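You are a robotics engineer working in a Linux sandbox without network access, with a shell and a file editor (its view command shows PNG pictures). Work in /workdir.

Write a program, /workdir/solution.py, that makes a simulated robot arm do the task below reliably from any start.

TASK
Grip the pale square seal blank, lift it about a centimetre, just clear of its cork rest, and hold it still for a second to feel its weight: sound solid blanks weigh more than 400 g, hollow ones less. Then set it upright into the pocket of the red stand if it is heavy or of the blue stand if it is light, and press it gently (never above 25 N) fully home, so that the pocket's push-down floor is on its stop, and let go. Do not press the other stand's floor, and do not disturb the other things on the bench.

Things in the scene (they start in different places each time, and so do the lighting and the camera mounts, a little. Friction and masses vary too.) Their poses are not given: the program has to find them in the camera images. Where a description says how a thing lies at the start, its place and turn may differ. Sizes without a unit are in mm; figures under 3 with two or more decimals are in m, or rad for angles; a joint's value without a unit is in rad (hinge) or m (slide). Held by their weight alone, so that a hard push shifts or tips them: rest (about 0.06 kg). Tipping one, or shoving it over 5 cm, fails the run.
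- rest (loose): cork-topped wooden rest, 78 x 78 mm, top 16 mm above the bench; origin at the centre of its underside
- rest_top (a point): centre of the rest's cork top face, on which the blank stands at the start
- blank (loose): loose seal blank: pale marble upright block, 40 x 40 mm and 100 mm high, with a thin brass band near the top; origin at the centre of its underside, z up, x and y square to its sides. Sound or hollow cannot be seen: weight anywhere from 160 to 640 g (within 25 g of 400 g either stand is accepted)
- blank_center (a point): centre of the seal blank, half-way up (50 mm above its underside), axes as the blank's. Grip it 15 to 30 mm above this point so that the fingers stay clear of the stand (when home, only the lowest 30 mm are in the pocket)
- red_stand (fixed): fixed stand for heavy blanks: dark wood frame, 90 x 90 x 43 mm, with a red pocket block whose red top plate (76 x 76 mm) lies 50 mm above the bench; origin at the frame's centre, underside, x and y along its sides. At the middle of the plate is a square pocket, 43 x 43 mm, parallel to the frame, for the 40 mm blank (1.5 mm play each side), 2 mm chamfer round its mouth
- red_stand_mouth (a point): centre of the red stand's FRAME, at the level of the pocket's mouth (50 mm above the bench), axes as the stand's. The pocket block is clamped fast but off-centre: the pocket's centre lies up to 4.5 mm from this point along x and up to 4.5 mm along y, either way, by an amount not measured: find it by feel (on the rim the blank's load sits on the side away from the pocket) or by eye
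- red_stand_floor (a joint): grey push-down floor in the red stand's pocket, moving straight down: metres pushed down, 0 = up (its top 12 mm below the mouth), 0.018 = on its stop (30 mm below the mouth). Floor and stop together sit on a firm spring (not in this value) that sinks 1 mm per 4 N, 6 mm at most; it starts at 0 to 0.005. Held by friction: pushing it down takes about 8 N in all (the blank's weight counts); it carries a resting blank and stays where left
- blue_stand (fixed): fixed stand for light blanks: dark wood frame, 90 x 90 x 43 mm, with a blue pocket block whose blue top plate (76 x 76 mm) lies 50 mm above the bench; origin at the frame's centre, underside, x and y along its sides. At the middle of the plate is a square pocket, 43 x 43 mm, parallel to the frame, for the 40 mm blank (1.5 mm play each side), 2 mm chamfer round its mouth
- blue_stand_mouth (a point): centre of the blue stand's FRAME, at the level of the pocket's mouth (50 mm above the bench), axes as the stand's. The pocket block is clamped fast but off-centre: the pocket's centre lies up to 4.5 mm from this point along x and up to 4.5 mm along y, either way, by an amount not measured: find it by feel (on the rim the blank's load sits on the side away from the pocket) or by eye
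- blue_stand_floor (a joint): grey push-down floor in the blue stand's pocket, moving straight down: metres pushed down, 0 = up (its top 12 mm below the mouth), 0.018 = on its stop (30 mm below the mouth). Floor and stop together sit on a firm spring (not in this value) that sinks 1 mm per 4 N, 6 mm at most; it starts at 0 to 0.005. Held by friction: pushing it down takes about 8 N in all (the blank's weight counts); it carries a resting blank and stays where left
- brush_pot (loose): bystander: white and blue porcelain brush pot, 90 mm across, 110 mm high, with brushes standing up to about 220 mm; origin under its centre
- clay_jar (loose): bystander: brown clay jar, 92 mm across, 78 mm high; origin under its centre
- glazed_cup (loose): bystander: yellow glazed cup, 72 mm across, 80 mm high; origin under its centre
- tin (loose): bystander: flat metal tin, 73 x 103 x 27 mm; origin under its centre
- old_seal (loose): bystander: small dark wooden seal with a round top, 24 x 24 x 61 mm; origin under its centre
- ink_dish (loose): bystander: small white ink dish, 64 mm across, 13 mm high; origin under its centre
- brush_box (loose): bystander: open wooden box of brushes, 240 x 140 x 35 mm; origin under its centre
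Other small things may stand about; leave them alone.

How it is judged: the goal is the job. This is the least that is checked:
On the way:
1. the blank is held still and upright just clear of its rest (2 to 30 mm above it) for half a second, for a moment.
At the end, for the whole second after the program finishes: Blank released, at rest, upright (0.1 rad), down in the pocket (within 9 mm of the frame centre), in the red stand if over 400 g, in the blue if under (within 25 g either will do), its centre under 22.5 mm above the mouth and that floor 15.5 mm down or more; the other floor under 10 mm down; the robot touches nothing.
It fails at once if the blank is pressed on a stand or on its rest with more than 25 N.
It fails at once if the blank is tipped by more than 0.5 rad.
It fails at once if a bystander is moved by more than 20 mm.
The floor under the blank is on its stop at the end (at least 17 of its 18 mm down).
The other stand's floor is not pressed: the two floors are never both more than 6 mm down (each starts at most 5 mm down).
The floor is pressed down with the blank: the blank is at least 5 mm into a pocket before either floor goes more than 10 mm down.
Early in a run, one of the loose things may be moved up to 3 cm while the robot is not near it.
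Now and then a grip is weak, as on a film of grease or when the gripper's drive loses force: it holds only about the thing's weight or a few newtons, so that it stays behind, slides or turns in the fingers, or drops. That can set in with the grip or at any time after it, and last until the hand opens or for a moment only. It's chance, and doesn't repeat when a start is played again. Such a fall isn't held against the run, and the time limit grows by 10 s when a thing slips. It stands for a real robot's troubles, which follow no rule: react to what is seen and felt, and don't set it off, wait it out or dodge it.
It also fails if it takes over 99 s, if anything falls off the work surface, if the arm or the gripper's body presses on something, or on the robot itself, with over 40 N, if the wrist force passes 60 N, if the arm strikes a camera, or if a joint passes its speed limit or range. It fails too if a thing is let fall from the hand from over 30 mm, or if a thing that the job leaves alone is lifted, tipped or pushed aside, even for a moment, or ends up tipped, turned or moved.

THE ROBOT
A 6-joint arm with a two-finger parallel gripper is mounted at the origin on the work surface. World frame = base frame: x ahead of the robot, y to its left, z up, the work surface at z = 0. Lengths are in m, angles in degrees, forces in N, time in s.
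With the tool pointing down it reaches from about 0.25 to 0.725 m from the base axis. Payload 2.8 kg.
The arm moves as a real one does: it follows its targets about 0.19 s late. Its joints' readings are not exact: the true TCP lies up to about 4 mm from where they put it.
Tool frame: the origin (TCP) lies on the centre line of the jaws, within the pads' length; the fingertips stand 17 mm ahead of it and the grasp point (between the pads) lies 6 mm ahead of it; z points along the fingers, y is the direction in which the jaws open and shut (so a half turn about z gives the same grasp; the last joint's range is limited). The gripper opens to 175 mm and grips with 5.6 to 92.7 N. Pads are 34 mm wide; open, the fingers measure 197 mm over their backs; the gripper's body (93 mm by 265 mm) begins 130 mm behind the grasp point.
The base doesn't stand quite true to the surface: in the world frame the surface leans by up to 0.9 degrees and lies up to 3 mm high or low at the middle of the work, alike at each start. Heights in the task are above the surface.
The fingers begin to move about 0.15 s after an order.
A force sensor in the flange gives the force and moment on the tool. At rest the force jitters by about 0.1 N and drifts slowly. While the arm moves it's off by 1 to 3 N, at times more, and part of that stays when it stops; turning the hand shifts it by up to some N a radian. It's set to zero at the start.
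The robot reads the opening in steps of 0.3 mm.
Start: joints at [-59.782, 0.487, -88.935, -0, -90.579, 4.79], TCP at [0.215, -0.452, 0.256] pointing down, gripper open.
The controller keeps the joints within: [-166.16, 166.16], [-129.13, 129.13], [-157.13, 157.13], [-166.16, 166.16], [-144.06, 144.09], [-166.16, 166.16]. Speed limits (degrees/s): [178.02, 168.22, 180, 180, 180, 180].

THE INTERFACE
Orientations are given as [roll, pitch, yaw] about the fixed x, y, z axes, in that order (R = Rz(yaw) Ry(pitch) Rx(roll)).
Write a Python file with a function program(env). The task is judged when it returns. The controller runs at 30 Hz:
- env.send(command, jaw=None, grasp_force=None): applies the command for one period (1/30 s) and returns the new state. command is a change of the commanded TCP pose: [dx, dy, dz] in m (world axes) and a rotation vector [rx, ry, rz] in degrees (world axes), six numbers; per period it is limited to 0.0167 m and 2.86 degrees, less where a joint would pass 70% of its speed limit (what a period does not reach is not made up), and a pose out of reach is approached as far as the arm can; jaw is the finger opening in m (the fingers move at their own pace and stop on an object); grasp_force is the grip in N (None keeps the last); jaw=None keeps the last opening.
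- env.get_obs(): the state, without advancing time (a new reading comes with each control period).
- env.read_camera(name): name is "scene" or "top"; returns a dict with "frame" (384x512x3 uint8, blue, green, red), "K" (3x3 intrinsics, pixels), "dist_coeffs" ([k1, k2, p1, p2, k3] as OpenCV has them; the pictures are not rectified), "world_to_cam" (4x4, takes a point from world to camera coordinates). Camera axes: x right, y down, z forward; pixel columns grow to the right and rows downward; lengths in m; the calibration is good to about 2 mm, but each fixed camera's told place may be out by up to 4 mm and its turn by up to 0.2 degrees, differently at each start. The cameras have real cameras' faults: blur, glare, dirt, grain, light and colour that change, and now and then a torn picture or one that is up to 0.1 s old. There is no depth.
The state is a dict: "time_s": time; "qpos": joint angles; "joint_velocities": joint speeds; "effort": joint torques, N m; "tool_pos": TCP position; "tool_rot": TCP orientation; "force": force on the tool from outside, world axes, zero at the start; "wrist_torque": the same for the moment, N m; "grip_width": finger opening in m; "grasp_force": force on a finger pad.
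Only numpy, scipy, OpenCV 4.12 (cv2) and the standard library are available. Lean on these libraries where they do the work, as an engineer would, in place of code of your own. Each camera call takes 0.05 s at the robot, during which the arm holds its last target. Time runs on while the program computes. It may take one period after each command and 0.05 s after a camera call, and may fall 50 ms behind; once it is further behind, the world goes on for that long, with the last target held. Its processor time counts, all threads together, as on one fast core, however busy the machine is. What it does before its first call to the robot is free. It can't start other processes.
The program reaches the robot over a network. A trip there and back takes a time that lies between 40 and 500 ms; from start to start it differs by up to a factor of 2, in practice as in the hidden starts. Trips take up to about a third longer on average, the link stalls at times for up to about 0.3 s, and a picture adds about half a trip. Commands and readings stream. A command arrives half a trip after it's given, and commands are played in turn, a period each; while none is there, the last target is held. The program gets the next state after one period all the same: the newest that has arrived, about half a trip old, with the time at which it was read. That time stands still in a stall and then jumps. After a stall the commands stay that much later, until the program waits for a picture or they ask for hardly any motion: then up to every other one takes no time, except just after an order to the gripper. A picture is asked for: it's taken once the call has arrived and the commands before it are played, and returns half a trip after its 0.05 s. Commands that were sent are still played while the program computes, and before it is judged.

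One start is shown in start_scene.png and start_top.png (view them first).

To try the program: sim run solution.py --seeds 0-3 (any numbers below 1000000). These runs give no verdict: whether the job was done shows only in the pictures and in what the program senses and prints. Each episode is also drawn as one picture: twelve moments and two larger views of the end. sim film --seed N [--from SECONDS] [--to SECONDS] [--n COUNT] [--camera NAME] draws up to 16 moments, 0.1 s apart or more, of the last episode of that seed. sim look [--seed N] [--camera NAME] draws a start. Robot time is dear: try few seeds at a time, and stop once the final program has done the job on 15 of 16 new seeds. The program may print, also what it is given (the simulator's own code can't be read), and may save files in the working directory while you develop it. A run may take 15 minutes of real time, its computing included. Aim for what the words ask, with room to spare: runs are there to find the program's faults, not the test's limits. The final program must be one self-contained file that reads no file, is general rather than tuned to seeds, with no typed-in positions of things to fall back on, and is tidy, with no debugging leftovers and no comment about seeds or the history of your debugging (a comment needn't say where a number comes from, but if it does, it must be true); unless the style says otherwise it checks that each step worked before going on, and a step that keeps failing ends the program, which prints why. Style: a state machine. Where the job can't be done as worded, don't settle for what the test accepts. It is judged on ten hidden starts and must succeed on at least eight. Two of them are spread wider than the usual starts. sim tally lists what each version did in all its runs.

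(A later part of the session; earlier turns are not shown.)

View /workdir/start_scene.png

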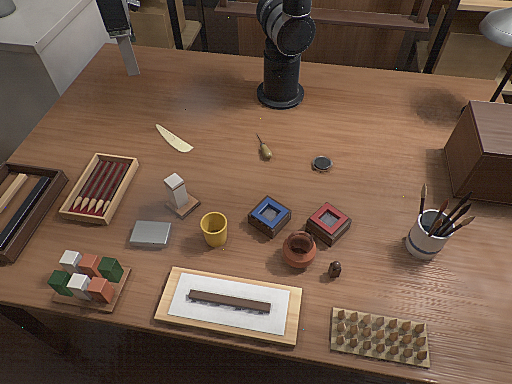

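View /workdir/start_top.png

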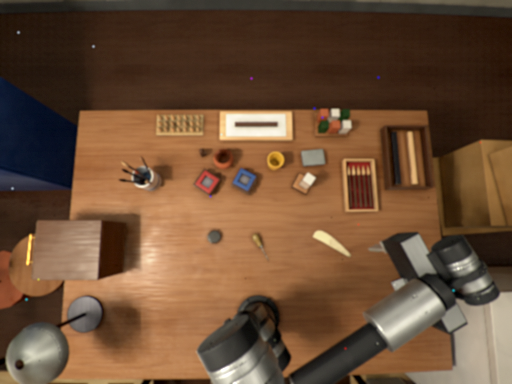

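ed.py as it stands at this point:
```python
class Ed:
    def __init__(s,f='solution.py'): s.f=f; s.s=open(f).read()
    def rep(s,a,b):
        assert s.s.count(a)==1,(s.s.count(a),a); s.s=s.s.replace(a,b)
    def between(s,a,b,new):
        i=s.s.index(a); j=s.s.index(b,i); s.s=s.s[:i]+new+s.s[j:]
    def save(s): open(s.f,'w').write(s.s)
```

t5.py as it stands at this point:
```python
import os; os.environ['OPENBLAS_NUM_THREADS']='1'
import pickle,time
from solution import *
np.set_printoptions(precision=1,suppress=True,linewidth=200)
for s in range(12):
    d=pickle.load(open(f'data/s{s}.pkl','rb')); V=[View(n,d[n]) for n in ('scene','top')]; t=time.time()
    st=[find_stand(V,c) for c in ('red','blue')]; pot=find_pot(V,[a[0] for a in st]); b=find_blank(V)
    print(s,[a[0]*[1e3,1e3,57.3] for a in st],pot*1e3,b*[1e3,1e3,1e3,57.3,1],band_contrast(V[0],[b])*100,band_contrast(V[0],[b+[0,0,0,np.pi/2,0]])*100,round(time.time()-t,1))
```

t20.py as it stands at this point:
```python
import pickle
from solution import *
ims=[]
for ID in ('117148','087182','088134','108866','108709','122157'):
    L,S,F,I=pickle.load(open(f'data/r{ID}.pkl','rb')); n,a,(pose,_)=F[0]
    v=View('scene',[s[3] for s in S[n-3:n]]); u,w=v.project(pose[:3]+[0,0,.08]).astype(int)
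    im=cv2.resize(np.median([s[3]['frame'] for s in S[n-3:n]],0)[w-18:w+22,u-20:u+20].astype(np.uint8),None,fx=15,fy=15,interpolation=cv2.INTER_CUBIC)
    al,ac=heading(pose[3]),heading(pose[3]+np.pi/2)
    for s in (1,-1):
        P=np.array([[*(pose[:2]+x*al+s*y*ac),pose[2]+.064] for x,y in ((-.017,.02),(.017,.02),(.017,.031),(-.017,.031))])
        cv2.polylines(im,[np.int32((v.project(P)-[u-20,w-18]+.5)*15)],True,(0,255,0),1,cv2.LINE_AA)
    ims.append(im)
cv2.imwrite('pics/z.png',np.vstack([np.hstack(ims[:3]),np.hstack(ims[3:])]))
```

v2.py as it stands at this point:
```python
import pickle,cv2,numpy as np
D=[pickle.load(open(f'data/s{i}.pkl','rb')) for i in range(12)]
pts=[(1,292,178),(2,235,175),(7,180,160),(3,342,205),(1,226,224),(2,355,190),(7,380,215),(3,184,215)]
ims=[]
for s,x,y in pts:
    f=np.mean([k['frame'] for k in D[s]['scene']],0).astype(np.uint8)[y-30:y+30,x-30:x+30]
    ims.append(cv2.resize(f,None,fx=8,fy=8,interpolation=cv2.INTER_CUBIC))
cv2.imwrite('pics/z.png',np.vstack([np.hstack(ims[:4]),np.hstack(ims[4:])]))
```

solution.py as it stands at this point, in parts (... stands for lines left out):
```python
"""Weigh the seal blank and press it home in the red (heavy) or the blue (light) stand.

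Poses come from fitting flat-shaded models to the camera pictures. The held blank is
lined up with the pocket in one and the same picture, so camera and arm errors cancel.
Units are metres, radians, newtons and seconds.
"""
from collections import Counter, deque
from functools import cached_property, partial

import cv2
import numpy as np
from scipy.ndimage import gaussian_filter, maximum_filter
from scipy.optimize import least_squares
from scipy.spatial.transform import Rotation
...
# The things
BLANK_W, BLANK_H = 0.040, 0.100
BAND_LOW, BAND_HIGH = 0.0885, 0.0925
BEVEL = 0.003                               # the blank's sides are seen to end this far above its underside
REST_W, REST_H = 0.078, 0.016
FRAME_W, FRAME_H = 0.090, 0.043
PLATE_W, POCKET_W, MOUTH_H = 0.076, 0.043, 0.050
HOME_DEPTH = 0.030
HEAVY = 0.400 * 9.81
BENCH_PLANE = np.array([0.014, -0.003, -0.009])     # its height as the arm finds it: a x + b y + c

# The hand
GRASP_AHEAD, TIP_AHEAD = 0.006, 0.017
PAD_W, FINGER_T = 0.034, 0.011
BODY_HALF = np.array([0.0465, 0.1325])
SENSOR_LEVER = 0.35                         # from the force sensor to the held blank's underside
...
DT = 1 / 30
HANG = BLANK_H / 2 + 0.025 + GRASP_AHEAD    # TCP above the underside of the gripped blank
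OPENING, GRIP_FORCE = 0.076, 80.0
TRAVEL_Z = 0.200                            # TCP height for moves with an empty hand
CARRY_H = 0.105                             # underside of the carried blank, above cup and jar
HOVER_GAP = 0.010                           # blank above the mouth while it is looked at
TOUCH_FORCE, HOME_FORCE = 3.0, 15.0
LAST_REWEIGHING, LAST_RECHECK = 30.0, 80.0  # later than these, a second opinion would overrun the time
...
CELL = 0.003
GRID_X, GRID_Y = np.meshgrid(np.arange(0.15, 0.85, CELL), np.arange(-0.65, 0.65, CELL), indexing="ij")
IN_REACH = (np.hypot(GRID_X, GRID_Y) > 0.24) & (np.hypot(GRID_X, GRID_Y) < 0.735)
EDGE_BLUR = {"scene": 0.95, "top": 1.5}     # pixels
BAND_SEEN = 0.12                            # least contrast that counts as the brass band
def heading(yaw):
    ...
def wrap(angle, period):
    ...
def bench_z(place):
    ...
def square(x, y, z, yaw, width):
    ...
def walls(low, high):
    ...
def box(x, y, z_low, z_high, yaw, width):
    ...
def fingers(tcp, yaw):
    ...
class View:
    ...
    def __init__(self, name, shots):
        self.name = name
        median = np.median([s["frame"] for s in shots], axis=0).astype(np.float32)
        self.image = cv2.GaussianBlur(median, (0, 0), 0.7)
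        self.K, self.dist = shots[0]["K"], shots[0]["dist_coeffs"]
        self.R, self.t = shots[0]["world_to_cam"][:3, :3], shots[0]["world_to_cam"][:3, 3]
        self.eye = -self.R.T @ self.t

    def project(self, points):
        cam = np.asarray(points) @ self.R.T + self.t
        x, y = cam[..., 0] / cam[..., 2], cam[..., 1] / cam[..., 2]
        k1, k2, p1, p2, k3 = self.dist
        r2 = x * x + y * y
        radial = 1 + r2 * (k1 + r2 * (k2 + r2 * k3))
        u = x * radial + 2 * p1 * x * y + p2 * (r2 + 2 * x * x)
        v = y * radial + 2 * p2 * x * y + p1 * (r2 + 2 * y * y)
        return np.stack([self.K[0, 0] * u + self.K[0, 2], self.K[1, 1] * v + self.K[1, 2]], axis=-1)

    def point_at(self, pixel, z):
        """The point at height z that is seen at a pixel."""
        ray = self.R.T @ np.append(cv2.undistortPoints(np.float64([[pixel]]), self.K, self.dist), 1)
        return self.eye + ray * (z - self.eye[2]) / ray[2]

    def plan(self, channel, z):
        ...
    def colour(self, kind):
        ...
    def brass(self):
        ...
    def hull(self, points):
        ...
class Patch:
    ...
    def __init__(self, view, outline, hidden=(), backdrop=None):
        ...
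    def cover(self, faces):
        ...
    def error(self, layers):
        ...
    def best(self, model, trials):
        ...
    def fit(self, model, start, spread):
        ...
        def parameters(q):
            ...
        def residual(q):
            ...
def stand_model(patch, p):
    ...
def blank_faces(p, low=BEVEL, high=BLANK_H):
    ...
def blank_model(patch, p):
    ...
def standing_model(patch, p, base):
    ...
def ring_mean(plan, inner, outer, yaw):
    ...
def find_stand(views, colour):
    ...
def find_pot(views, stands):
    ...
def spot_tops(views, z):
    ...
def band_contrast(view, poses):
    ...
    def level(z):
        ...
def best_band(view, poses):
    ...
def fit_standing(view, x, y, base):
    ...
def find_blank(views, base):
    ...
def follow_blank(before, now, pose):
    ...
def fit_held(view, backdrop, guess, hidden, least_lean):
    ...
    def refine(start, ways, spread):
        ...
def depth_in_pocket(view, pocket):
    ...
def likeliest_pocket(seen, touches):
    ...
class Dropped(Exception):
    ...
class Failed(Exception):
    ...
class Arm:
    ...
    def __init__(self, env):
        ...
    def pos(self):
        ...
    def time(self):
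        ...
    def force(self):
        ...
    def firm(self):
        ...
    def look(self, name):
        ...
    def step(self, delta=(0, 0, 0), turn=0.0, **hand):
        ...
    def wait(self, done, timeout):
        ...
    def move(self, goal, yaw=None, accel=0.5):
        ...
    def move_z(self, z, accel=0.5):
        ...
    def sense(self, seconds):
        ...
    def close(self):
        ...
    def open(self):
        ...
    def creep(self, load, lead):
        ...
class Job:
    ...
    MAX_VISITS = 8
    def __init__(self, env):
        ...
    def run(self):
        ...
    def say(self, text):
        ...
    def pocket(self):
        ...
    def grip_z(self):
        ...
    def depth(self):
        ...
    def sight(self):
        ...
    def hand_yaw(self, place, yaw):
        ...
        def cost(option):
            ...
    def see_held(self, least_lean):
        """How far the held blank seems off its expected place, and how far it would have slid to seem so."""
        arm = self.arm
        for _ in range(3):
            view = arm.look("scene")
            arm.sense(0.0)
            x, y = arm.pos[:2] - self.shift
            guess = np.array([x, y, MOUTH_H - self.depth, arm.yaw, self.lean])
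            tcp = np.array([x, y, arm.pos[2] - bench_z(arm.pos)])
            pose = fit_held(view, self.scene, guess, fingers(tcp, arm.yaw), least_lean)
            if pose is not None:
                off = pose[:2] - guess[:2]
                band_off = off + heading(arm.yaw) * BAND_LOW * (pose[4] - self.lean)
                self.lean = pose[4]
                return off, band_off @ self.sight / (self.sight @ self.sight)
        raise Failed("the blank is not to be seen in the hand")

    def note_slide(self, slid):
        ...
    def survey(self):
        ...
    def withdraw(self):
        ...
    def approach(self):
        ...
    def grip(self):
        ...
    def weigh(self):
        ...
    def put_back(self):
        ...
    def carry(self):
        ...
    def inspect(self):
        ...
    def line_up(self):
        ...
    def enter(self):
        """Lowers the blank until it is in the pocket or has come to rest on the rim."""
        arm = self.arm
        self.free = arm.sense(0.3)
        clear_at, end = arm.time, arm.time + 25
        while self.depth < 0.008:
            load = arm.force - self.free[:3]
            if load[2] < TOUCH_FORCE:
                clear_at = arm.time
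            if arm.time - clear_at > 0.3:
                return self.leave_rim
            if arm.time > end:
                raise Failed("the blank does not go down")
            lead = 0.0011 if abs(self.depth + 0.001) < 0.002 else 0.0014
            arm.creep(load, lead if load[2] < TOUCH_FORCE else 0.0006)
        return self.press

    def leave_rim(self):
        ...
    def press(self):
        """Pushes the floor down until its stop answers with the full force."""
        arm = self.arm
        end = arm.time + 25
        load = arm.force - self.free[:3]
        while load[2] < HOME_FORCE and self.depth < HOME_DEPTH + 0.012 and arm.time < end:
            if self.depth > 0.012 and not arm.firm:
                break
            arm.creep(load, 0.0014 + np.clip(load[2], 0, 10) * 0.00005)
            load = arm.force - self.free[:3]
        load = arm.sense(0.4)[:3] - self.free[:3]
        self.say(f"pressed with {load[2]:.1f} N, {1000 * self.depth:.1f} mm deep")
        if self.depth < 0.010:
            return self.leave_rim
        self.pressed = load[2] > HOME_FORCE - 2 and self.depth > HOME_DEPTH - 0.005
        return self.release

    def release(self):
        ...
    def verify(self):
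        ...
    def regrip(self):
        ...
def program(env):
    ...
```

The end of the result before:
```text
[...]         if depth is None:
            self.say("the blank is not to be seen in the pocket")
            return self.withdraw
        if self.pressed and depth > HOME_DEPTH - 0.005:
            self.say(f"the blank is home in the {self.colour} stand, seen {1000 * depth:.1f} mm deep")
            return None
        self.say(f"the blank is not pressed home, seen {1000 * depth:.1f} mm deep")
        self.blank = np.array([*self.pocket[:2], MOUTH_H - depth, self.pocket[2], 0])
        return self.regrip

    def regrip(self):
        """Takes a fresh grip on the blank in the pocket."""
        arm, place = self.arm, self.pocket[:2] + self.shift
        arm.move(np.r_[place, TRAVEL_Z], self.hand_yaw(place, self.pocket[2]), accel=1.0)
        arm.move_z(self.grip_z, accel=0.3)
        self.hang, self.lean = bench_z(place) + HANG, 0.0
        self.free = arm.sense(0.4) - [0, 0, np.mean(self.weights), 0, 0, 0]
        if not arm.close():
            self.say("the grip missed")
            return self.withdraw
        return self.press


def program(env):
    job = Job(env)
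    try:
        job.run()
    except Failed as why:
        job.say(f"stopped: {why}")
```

```bash
cd /workdir; python3 - <<'E'
from ed import Ed
e=Ed()
e.between("        cam = np.asarray(points) @ self.R.T","    def point_at",'''        pixels, _ = cv2.projectPoints(np.reshape(points, (-1, 1, 3)), self.rvec, self.t, self.K, self.dist)
        return pixels.reshape(*np.shape(points)[:-1], 2)

''')
e.rep("        self.eye = -self.R.T @ self.t\n","        self.rvec, _ = cv2.Rodrigues(self.R)\n        self.eye = -self.R.T @ self.t\n")
e.rep("BENCH_PLANE = np.array([0.014, -0.003, -0.009])     # its height as the arm finds it: a x + b y + c","BENCH_PLANE = np.array([0.014, -0.003, -0.009])     # the bench's fixed lean: z = a x + b y + c")
e.rep("HOME_DEPTH = 0.030\n","HOME_DEPTH, STOP_STIFFNESS = 0.030, 4000.0\n")
e.rep("self.depth > HOME_DEPTH - 0.005\n        return self.release","self.depth - load[2] / STOP_STIFFNESS > HOME_DEPTH - 0.004\n        return self.release")
e.rep("            arm.sense(0.0)\n","            arm.sense(0.0)      # readings lag behind the pictures\n")
e.rep("            lead = 0.0011 if abs(self.depth + 0.001) < 0.002 else 0.0014\n","            lead = 0.0011 if -0.003 < self.depth < 0.001 else 0.0014    # softer where the rim may be met\n")
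e.rep("""The held blank is
lined up with the pocket in one and the same picture, so camera and arm errors cancel.""","""The held blank and
the pocket are both measured with the scene camera, so most camera and arm errors cancel.""")
e.save()
E
cat > t21.py <<'E'
import os; os.environ['OPENBLAS_NUM_THREADS']='1'
import pickle,glob,time
from solution import *
np.set_printoptions(precision=1,suppress=True)
rng=np.random.default_rng(0); ims=[]
for ID in ('087182','088134','108866','108709','102254','106015','117148','054298'):
    L,S,F,I=pickle.load(open(f'data/r{ID}.pkl','rb')); V=[View('scene',[s[3] for s in S[:3]]),View('top',[s[3] for s in S[3:6]])]
    t=time.time(); st=[find_stand(V,c) for c in('red','blue')]; find_pot(V,[a[0] for a in st]); b=find_blank(V,REST_H); t=time.time()-t
    now=View('scene',[s[3] for s in S if s[1]=='approach'][:3]); out=[]
    first=V[0].image.copy()
    for a in rng.uniform(0,6.28,3):
        old=b+np.r_[.03*heading(a),0,0,0]; d=V[0].project(old[:3]+[0,0,.05])-V[0].project(b[:3]+[0,0,.05])
        V[0].image=cv2.warpAffine(first,np.float32([[1,0,d[0]],[0,1,d[1]]]),(512,384))
        p=follow_blank(V[0],now,old); out.append(None if p is None else (p-b)[[0,1,3]]*[1e3,1e3,57])
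    g=[l for l in L if l['tag']=='press'][-3]
    print(ID,*out,'cpu %.1f'%t,'r %.2f gap %.2f'%(np.hypot(*g['tool_pos'][:2]),(g['cmd'][2]-g['tool_pos'][2])*1e3))
    last=View('scene',[s[3] for s in S[-3:]]).image
    ims.append(cv2.resize(np.uint8(np.clip(abs(last*first.mean()/last.mean()-first)*3,0,255))[100:350],None,fx=1.2,fy=1.2))
cv2.imwrite('pics/z.png',np.vstack([np.hstack(ims[i:i+2]) for i in range(0,8,2)]))
g=[l for l in pickle.load(open('data/r064600.pkl','rb'))[0] if l['tag']=='press'][-3]; print(np.hypot(*g['tool_pos'][:2]),(g['cmd'][2]-g['tool_pos'][2])*1e3)
E
python3 t21.py; awk 'length>120' solution.py
```

View /workdir/pics/z.png

```text
087182 [ 0.2 -0.   0.4] [ 0.2 -0.   0.4] [ 0.2 -0.   0.4] cpu 5.1 r 0.57 gap -1.36
088134 [ 0.1  0.6 -0.6] [-0.   0.1 -0.4] [ 0.   0.6 -0.6] cpu 4.8 r 0.62 gap -1.40
108866 [-0.  -0.   0.3] [-0.  -0.   0.3] [-0.  -0.   0.3] cpu 4.8 r 0.43 gap -1.24
108709 [ 0.1  0.1 -0.4] [  0.1   0.1 -89.9] [  0.1   0.1 -89.8] cpu 4.9 r 0.60 gap -1.47
102254 [-0.   0.  -0.1] [-0.   0.  -0.1] [-0.   0.  -0.1] cpu 5.1 r 0.49 gap -1.64
106015 [-0.1 -0.  -0.5] [-0.1  0.  -0.5] [ 0.   0.1 -0.3] cpu 4.6 r 0.53 gap -1.33
117148 [-0.   0.  -0.1] [-0.   0.  -0.1] [-0.   0.  -0.1] cpu 4.7 r 0.53 gap -1.29
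054298 [ 0.1  0.  -0.1] [0.1 0.  0.1] [0.1 0.  0.1] cpu 4.9 r 0.59 gap -1.70
0.6789277876866535 -1.3705441031447578
```

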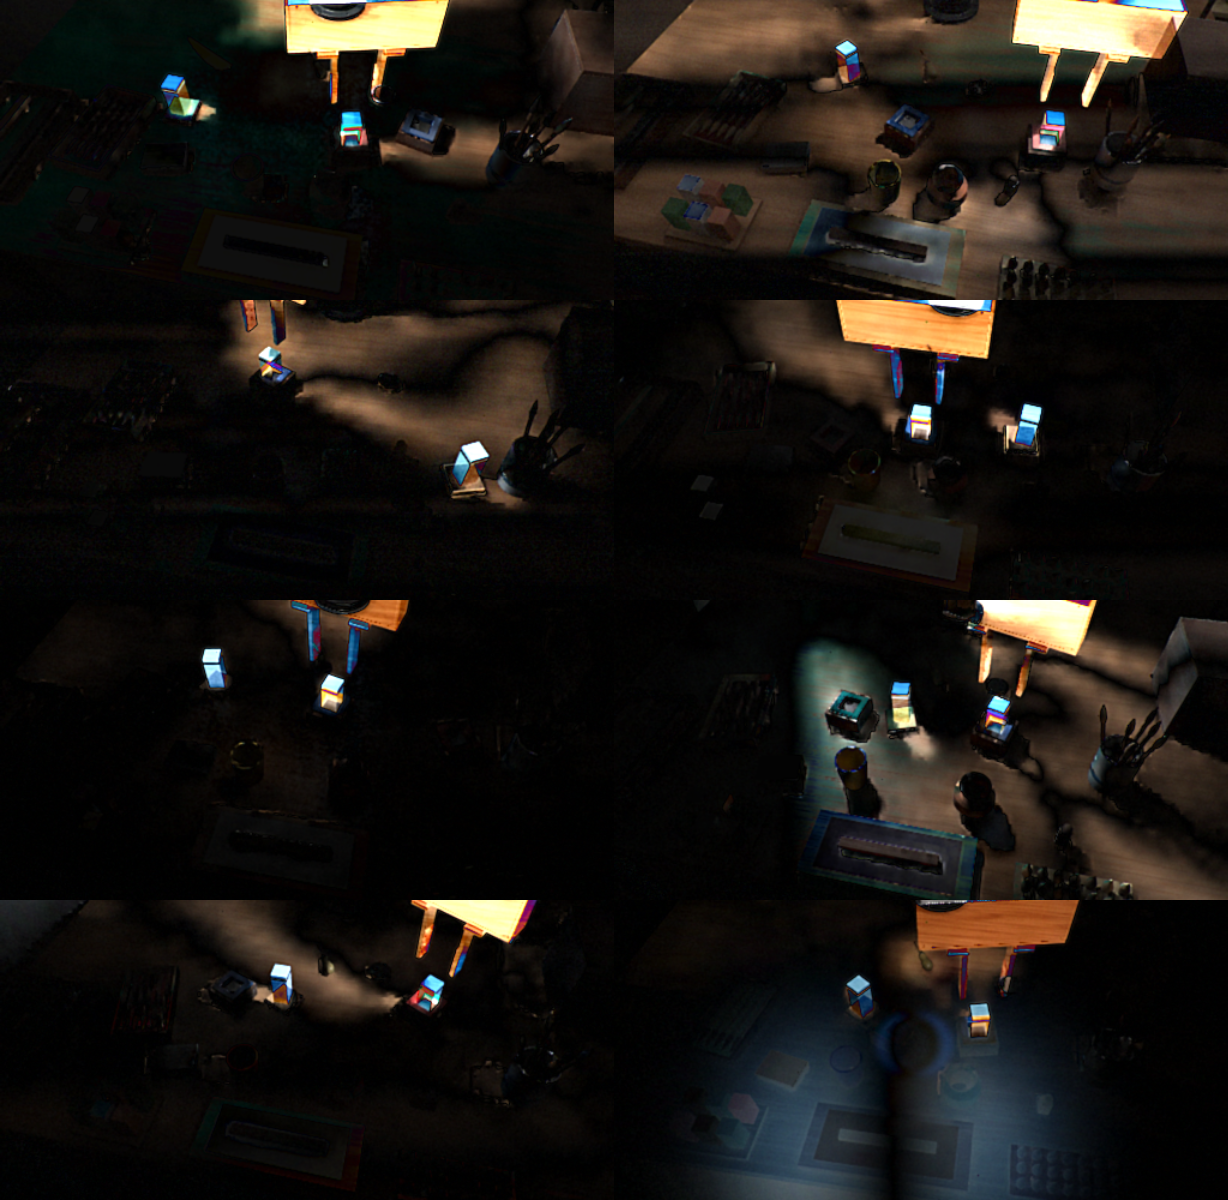

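```bash
cd /workdir; sed -i 's/np.clip(load\[2\], 0, 10) \* 0.00005/np.clip(load[2], 0, HOME_FORCE) * 0.00005/' solution.py; md5sum solution.py; sim run solution.py --seeds 500-507 | sed 's/(forces smoothed.*limit)//' | grep -v printed: | tee final.log
```

```text
75d36fa5035c2585498e1cf2db96a635  solution.py
seed 500: ran (81.68 s, 4.85 s of it while the program computed)
  peaks : {'wrist_N': 13.79, 'joint_speed': 0.54}
     24.7 s  weighed 403 g
     41.1 s  weighed 383 g
     74.2 s  pressed with 17.0 N, 34.8 mm deep
     80.1 s  the blank is home in the blue stand, seen 29.5 mm deep
seed 501: ran (55.92 s, 5.08 s of it while the program computed)
  peaks : {'wrist_N': 11.79, 'joint_speed': 0.3}
     22.9 s  weighed 579 g
     49.6 s  pressed with 17.2 N, 35.0 mm deep
     54.4 s  the blank is home in the red stand, seen 29.5 mm deep
seed 502: ran (65.3 s, 5.62 s of it while the program computed)
  peaks : {'wrist_N': 11.89, 'joint_speed': 0.4}
     24.1 s  weighed 602 g
     40.8 s  on the rim; moving by [2.  1.5] mm
     58.4 s  pressed with 17.5 N, 34.4 mm deep
     63.8 s  the blank is home in the red stand, seen 31.5 mm deep
seed 503: ran (86.58 s, 4.53 s of it while the program computed)
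  peaks : {'wrist_N': 14.73, 'joint_speed': 0.25}
     20.1 s  the grip is weak
     30.5 s  the grip is weak
     50.1 s  weighed 237 g
     79.8 s  pressed with 16.6 N, 34.9 mm deep
     85.0 s  the blank is home in the blue stand, seen 29.5 mm deep
seed 504: ran (65.81 s, 3.66 s of it while the program computed)
  peaks : {'wrist_N': 12.84, 'joint_speed': 0.2}
     19.0 s  the grip is weak
     31.9 s  weighed 562 g
     59.1 s  pressed with 17.9 N, 34.8 mm deep
     64.3 s  the blank is home in the red stand, seen 31.0 mm deep
seed 505: ran (73.5 s, 2.61 s of it while the program computed)
  peaks : {'wrist_N': 14.25, 'joint_speed': 0.38}
     21.8 s  weighed 397 g
     38.0 s  weighed 417 g
     66.2 s  pressed with 17.5 N, 34.2 mm deep
     72.0 s  the blank is home in the red stand, seen 29.0 mm deep
seed 506: ran (62.33 s, 3.51 s of it while the program computed)
  peaks : {'wrist_N': 11.44, 'joint_speed': 0.6}
     24.0 s  weighed 639 g
     55.1 s  pressed with 17.0 N, 34.6 mm deep
     60.8 s  the blank is home in the red stand, seen 30.0 mm deep
seed 507: ran (68.83 s, 3.71 s of it while the program computed)
  peaks : {'wrist_N': 14.04, 'joint_speed': 0.35}
     21.7 s  weighed 392 g
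     36.4 s  weighed 373 g
     62.1 s  pressed with 17.9 N, 35.3 mm deep
     67.4 s  the blank is home in the blue stand, seen 30.0 mm deep
seed 500 drawn, picture: /workdir/pics/film_95_500.png
seed 501 drawn, picture: /workdir/pics/film_95_501.png
seed 502 drawn, picture: /workdir/pics/film_95_502.png
seed 503 drawn, picture: /workdir/pics/film_95_503.png
seed 504 drawn, picture: /workdir/pics/film_95_504.png
seed 505 drawn, picture: /workdir/pics/film_95_505.png
seed 506 drawn, picture: /workdir/pics/film_95_506.png
seed 507 drawn, picture: /workdir/pics/film_95_507.png
8 run
```

```bash
cd /workdir; sim run solution.py --seeds 508-515 | sed 's/(forces smoothed.*limit)//' | grep -v printed: | tee -a final.log | grep -v drawn
python3 - <<'E'
import cv2,re,numpy as np
P=re.findall(r'seed (\d+) drawn, picture: (\S+)',open('final.log').read()); ims=[];ds=[]
for s,f in P:
    im=cv2.imread(f); e=im[675+130:675+370,600+100:600+580].copy(); cv2.putText(e,s,(5,20),0,.7,(0,255,255),2); ims.append(e)
    a,b=im[:225,:300].astype(float),im[450:675,900:].astype(float); d=cv2.resize(np.uint8(np.clip(abs(a-b)*3,0,255))[55:205],None,fx=1.6,fy=1.6); cv2.putText(d,s,(5,20),0,.7,(0,255,255),2); ds.append(d)
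for n,x in (('z',ims),('d',ds)): cv2.imwrite(f'pics/{n}.png',np.vstack([np.hstack(x[i:i+4]) for i in range(0,16,4)]))
E
sim tally | tail -8; md5sum solution.py
```

View /workdir/pics/z.png

View /workdir/pics/d.png

```text
seed 508: ran (55.48 s, 3.36 s of it while the program computed)
  peaks : {'wrist_N': 12.14, 'joint_speed': 0.45}
     21.4 s  weighed 528 g
     49.0 s  pressed with 16.6 N, 34.1 mm deep
     54.0 s  the blank is home in the red stand, seen 29.5 mm deep
seed 509: ran (57.28 s, 3.27 s of it while the program computed)
  peaks : {'wrist_N': 14.29, 'joint_speed': 0.34}
     22.3 s  weighed 236 g
     50.6 s  pressed with 16.3 N, 33.8 mm deep
     55.8 s  the blank is home in the blue stand, seen 29.0 mm deep
seed 510: ran (57.83 s, 3.27 s of it while the program computed)
  peaks : {'wrist_N': 13.52, 'joint_speed': 0.45}
     22.4 s  weighed 518 g
     50.9 s  pressed with 18.0 N, 34.4 mm deep
     56.3 s  the blank is home in the red stand, seen 30.5 mm deep
seed 511: ran (55.02 s, 3.52 s of it while the program computed)
  peaks : {'wrist_N': 13.69, 'joint_speed': 0.35}
     21.9 s  weighed 531 g
     48.3 s  pressed with 18.3 N, 35.0 mm deep
     53.5 s  the blank is home in the red stand, seen 31.5 mm deep
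seed 512: ran (53.31 s, 2.94 s of it while the program computed)
  peaks : {'wrist_N': 12.99, 'joint_speed': 0.24}
     21.2 s  weighed 554 g
     46.8 s  pressed with 18.0 N, 34.6 mm deep
     51.9 s  the blank is home in the red stand, seen 30.5 mm deep
seed 513: ran (65.59 s, 2.93 s of it while the program computed)
  peaks : {'wrist_N': 14.35, 'joint_speed': 0.5}
     18.8 s  the grip is weak
     32.2 s  weighed 330 g
     58.4 s  pressed with 16.7 N, 33.6 mm deep
     64.1 s  the blank is home in the blue stand, seen 31.0 mm deep
seed 514: ran (52.09 s, 3.12 s of it while the program computed)
  peaks : {'wrist_N': 14.88, 'joint_speed': 0.41}
     21.3 s  weighed 291 g
     45.1 s  pressed with 17.1 N, 34.0 mm deep
     50.7 s  the blank is home in the blue stand, seen 29.0 mm deep
seed 515: ran (54.08 s, 2.98 s of it while the program computed)
  peaks : {'wrist_N': 12.9, 'joint_speed': 0.42}
     20.9 s  weighed 443 g
     47.1 s  pressed with 16.9 N, 34.7 mm deep
     52.6 s  the blank is home in the red stand, seen 30.0 mm deep
8 run
version 13, reach.py: 1 runs, on seeds 2; peak wrist force 2 N, highest fall 0 mm, largest shift of a thing to be left alone 0 mm
version 14, dev.py: 4 runs, on seeds 3,110,116,124; peak wrist force 14 N, highest fall 0 mm, largest shift of a thing to be left alone 0 mm
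version 15, dev.py: 1 runs, on seeds 7; peak wrist force 15 N, highest fall 0 mm, largest shift of a thing to be left alone 0 mm
version 16, dev.py: 1 runs, on seeds 2; peak wrist force 10 N, highest fall 10 mm, largest shift of a thing to be left alone 0 mm
version 17, dev.py: 1 runs, on seeds 8; peak wrist force 6 N, highest fall 0 mm, largest shift of a thing to be left alone 0 mm
version 18, dev.py: 1 runs, on seeds 2; peak wrist force 12 N, highest fall 11 mm, largest shift of a thing to be left alone 0 mm
version 19, dev.py: 2 runs, on seeds 7-8; peak wrist force 15 N, highest fall 0 mm, largest shift of a thing to be left alone 0 mm
version 20, solution.py as it stands: 16 runs, on seeds 500-515; peak wrist force 15 N, highest fall 0 mm, largest shift of a thing to be left alone 0 mm
75d36fa5035c2585498e1cf2db96a635  solution.py
```

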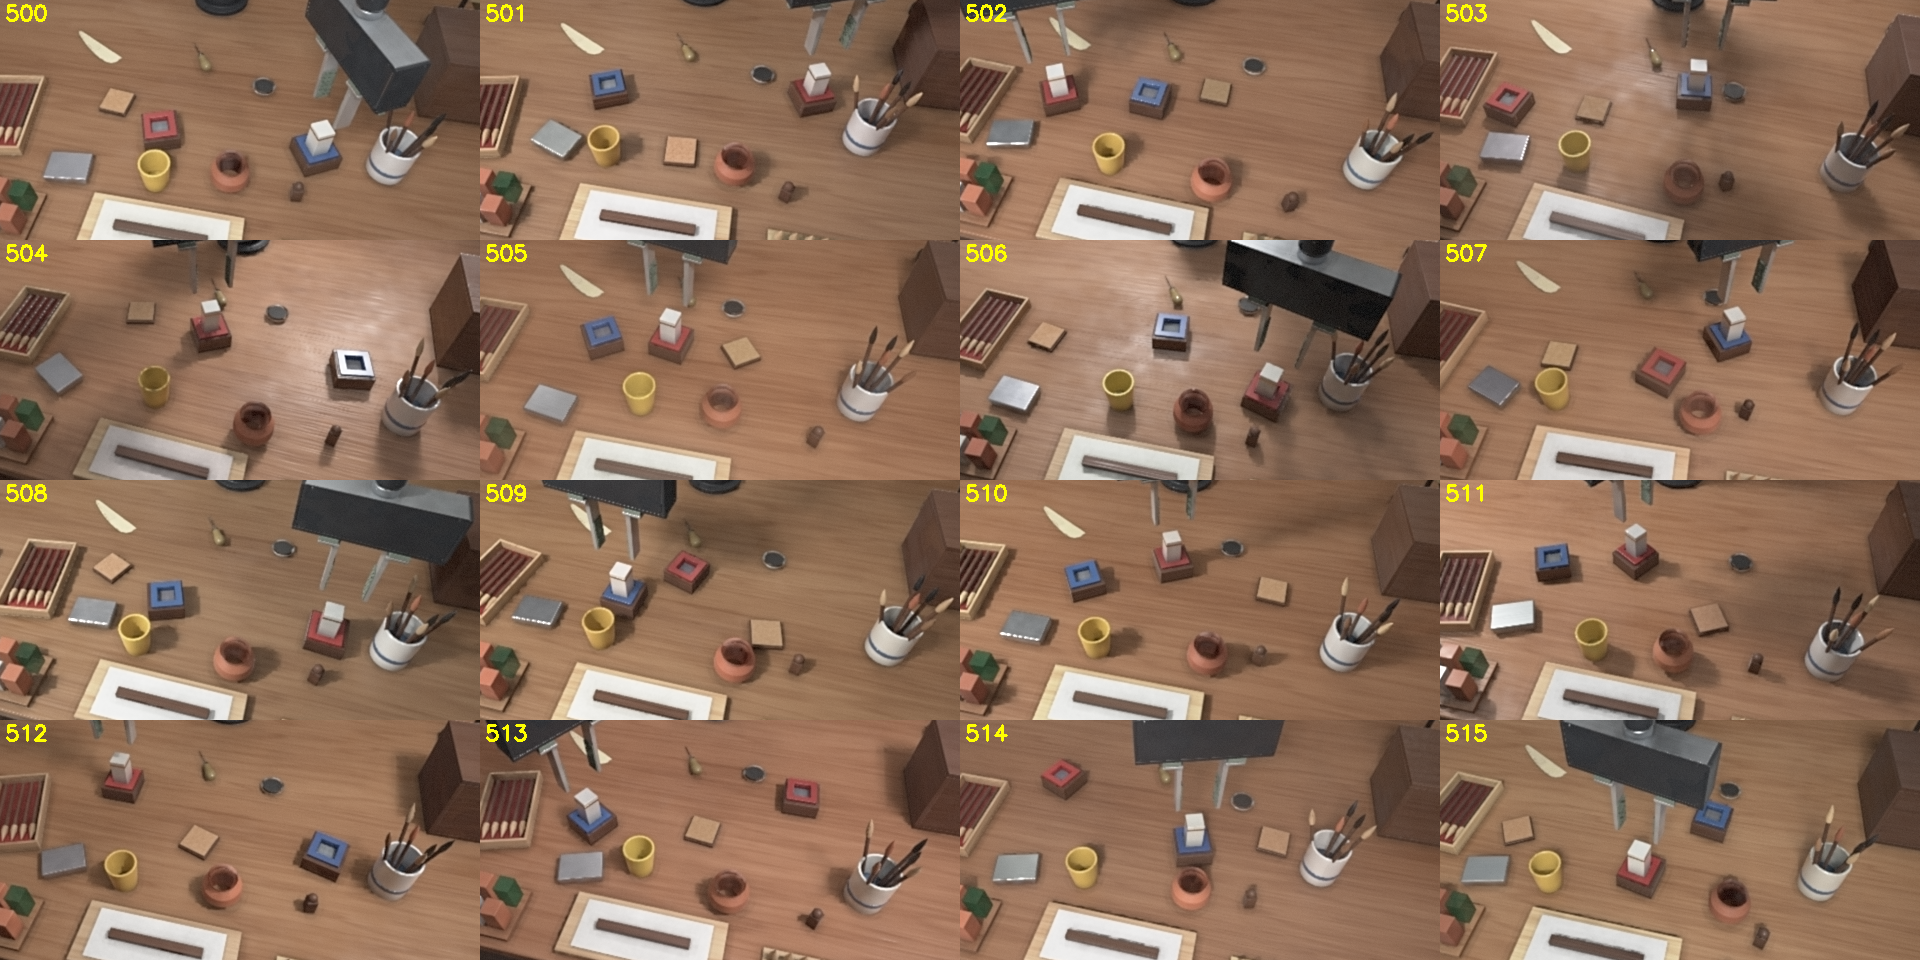

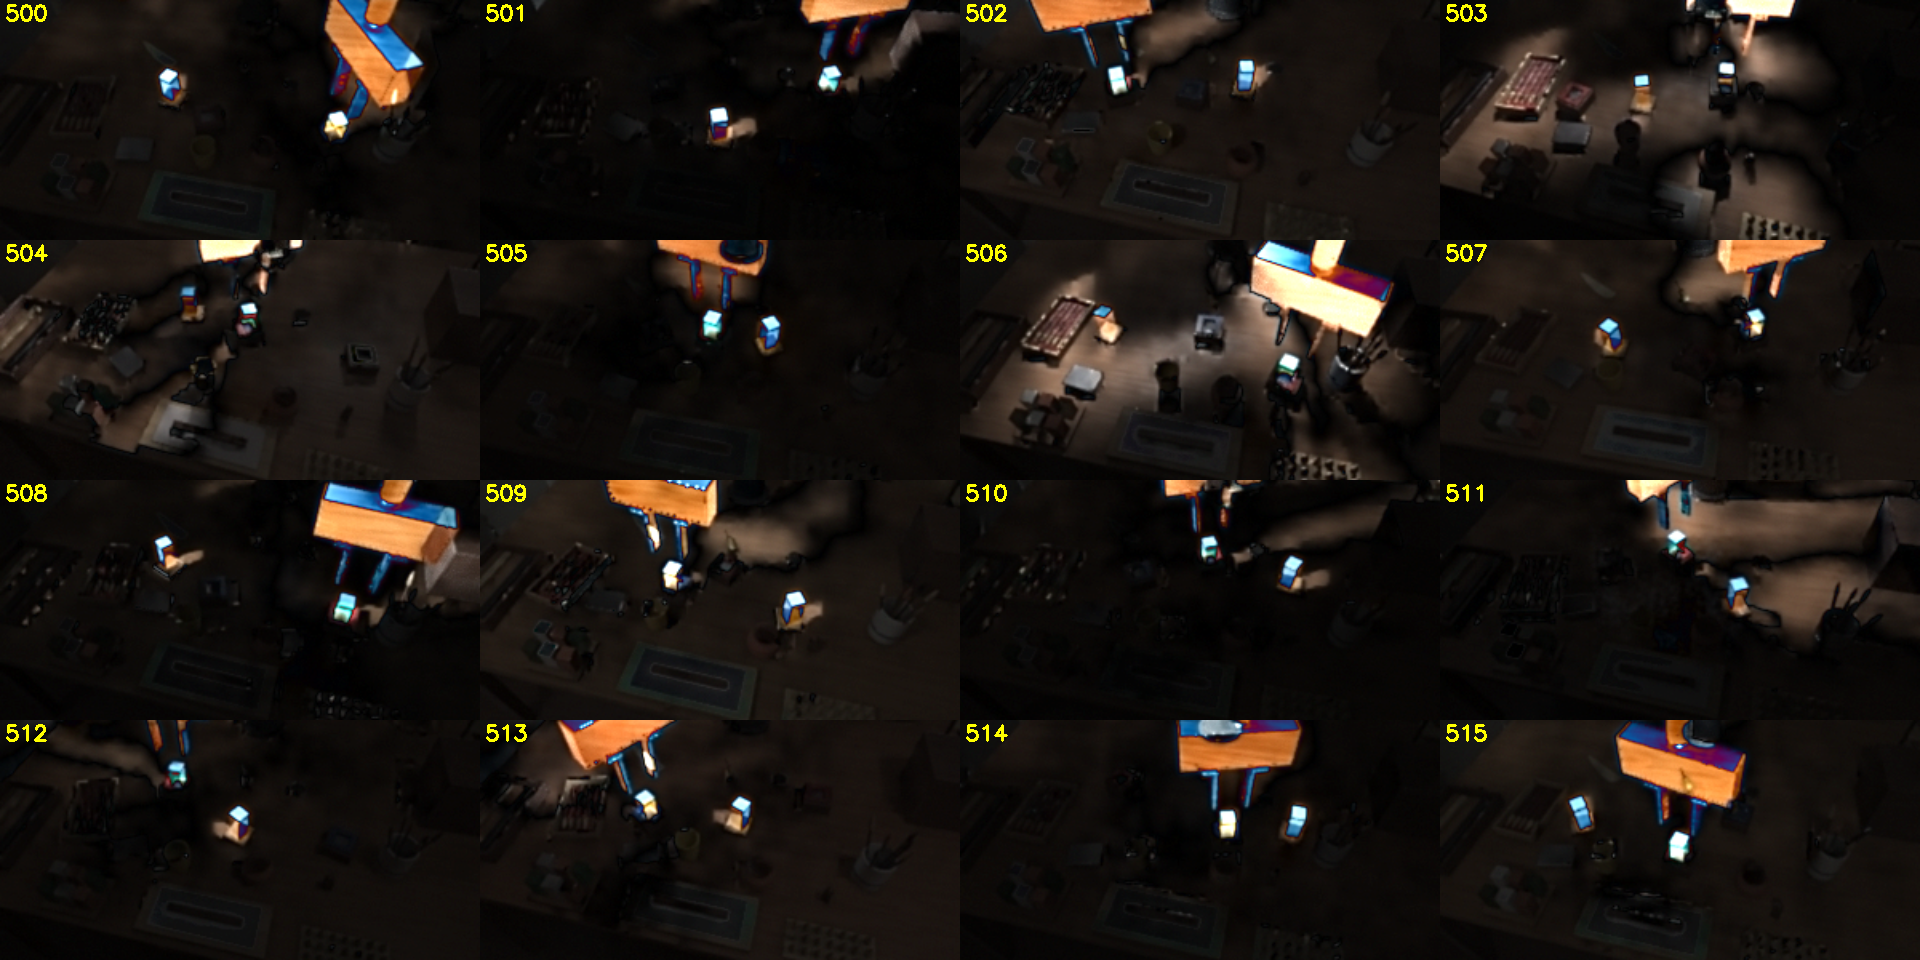

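```bash
cd /workdir && md5sum solution.py && wc -l solution.py && sim tally | tail -30
```

```text
75d36fa5035c2585498e1cf2db96a635  solution.py
849 solution.py
versions 1-8: 72 runs
version 9, dev.py: 1 runs, on seeds 23; peak wrist force 11 N, highest fall 0 mm, largest shift of a thing to be left alone 0 mm
version 10, dev.py: 1 runs, on seeds 24; peak wrist force 13 N, highest fall 0 mm, largest shift of a thing to be left alone 0 mm
version 11, dev.py: 1 runs, on seeds 25; peak wrist force 7 N, highest fall 75 mm, largest shift of a thing to be left alone 0 mm
version 12, dev.py: 1 runs, on seeds 27; peak wrist force 14 N, highest fall 25 mm, largest shift of a thing to be left alone 0 mm
version 13, reach.py: 1 runs, on seeds 2; peak wrist force 2 N, highest fall 0 mm, largest shift of a thing to be left alone 0 mm
version 14, dev.py: 4 runs, on seeds 3,110,116,124; peak wrist force 14 N, highest fall 0 mm, largest shift of a thing to be left alone 0 mm
version 15, dev.py: 1 runs, on seeds 7; peak wrist force 15 N, highest fall 0 mm, largest shift of a thing to be left alone 0 mm
version 16, dev.py: 1 runs, on seeds 2; peak wrist force 10 N, highest fall 10 mm, largest shift of a thing to be left alone 0 mm
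version 17, dev.py: 1 runs, on seeds 8; peak wrist force 6 N, highest fall 0 mm, largest shift of a thing to be left alone 0 mm
version 18, dev.py: 1 runs, on seeds 2; peak wrist force 12 N, highest fall 11 mm, largest shift of a thing to be left alone 0 mm
version 19, dev.py: 2 runs, on seeds 7-8; peak wrist force 15 N, highest fall 0 mm, largest shift of a thing to be left alone 0 mm
version 20, solution.py as it stands: 16 runs, on seeds 500-515; peak wrist force 15 N, highest fall 0 mm, largest shift of a thing to be left alone 0 mm
```

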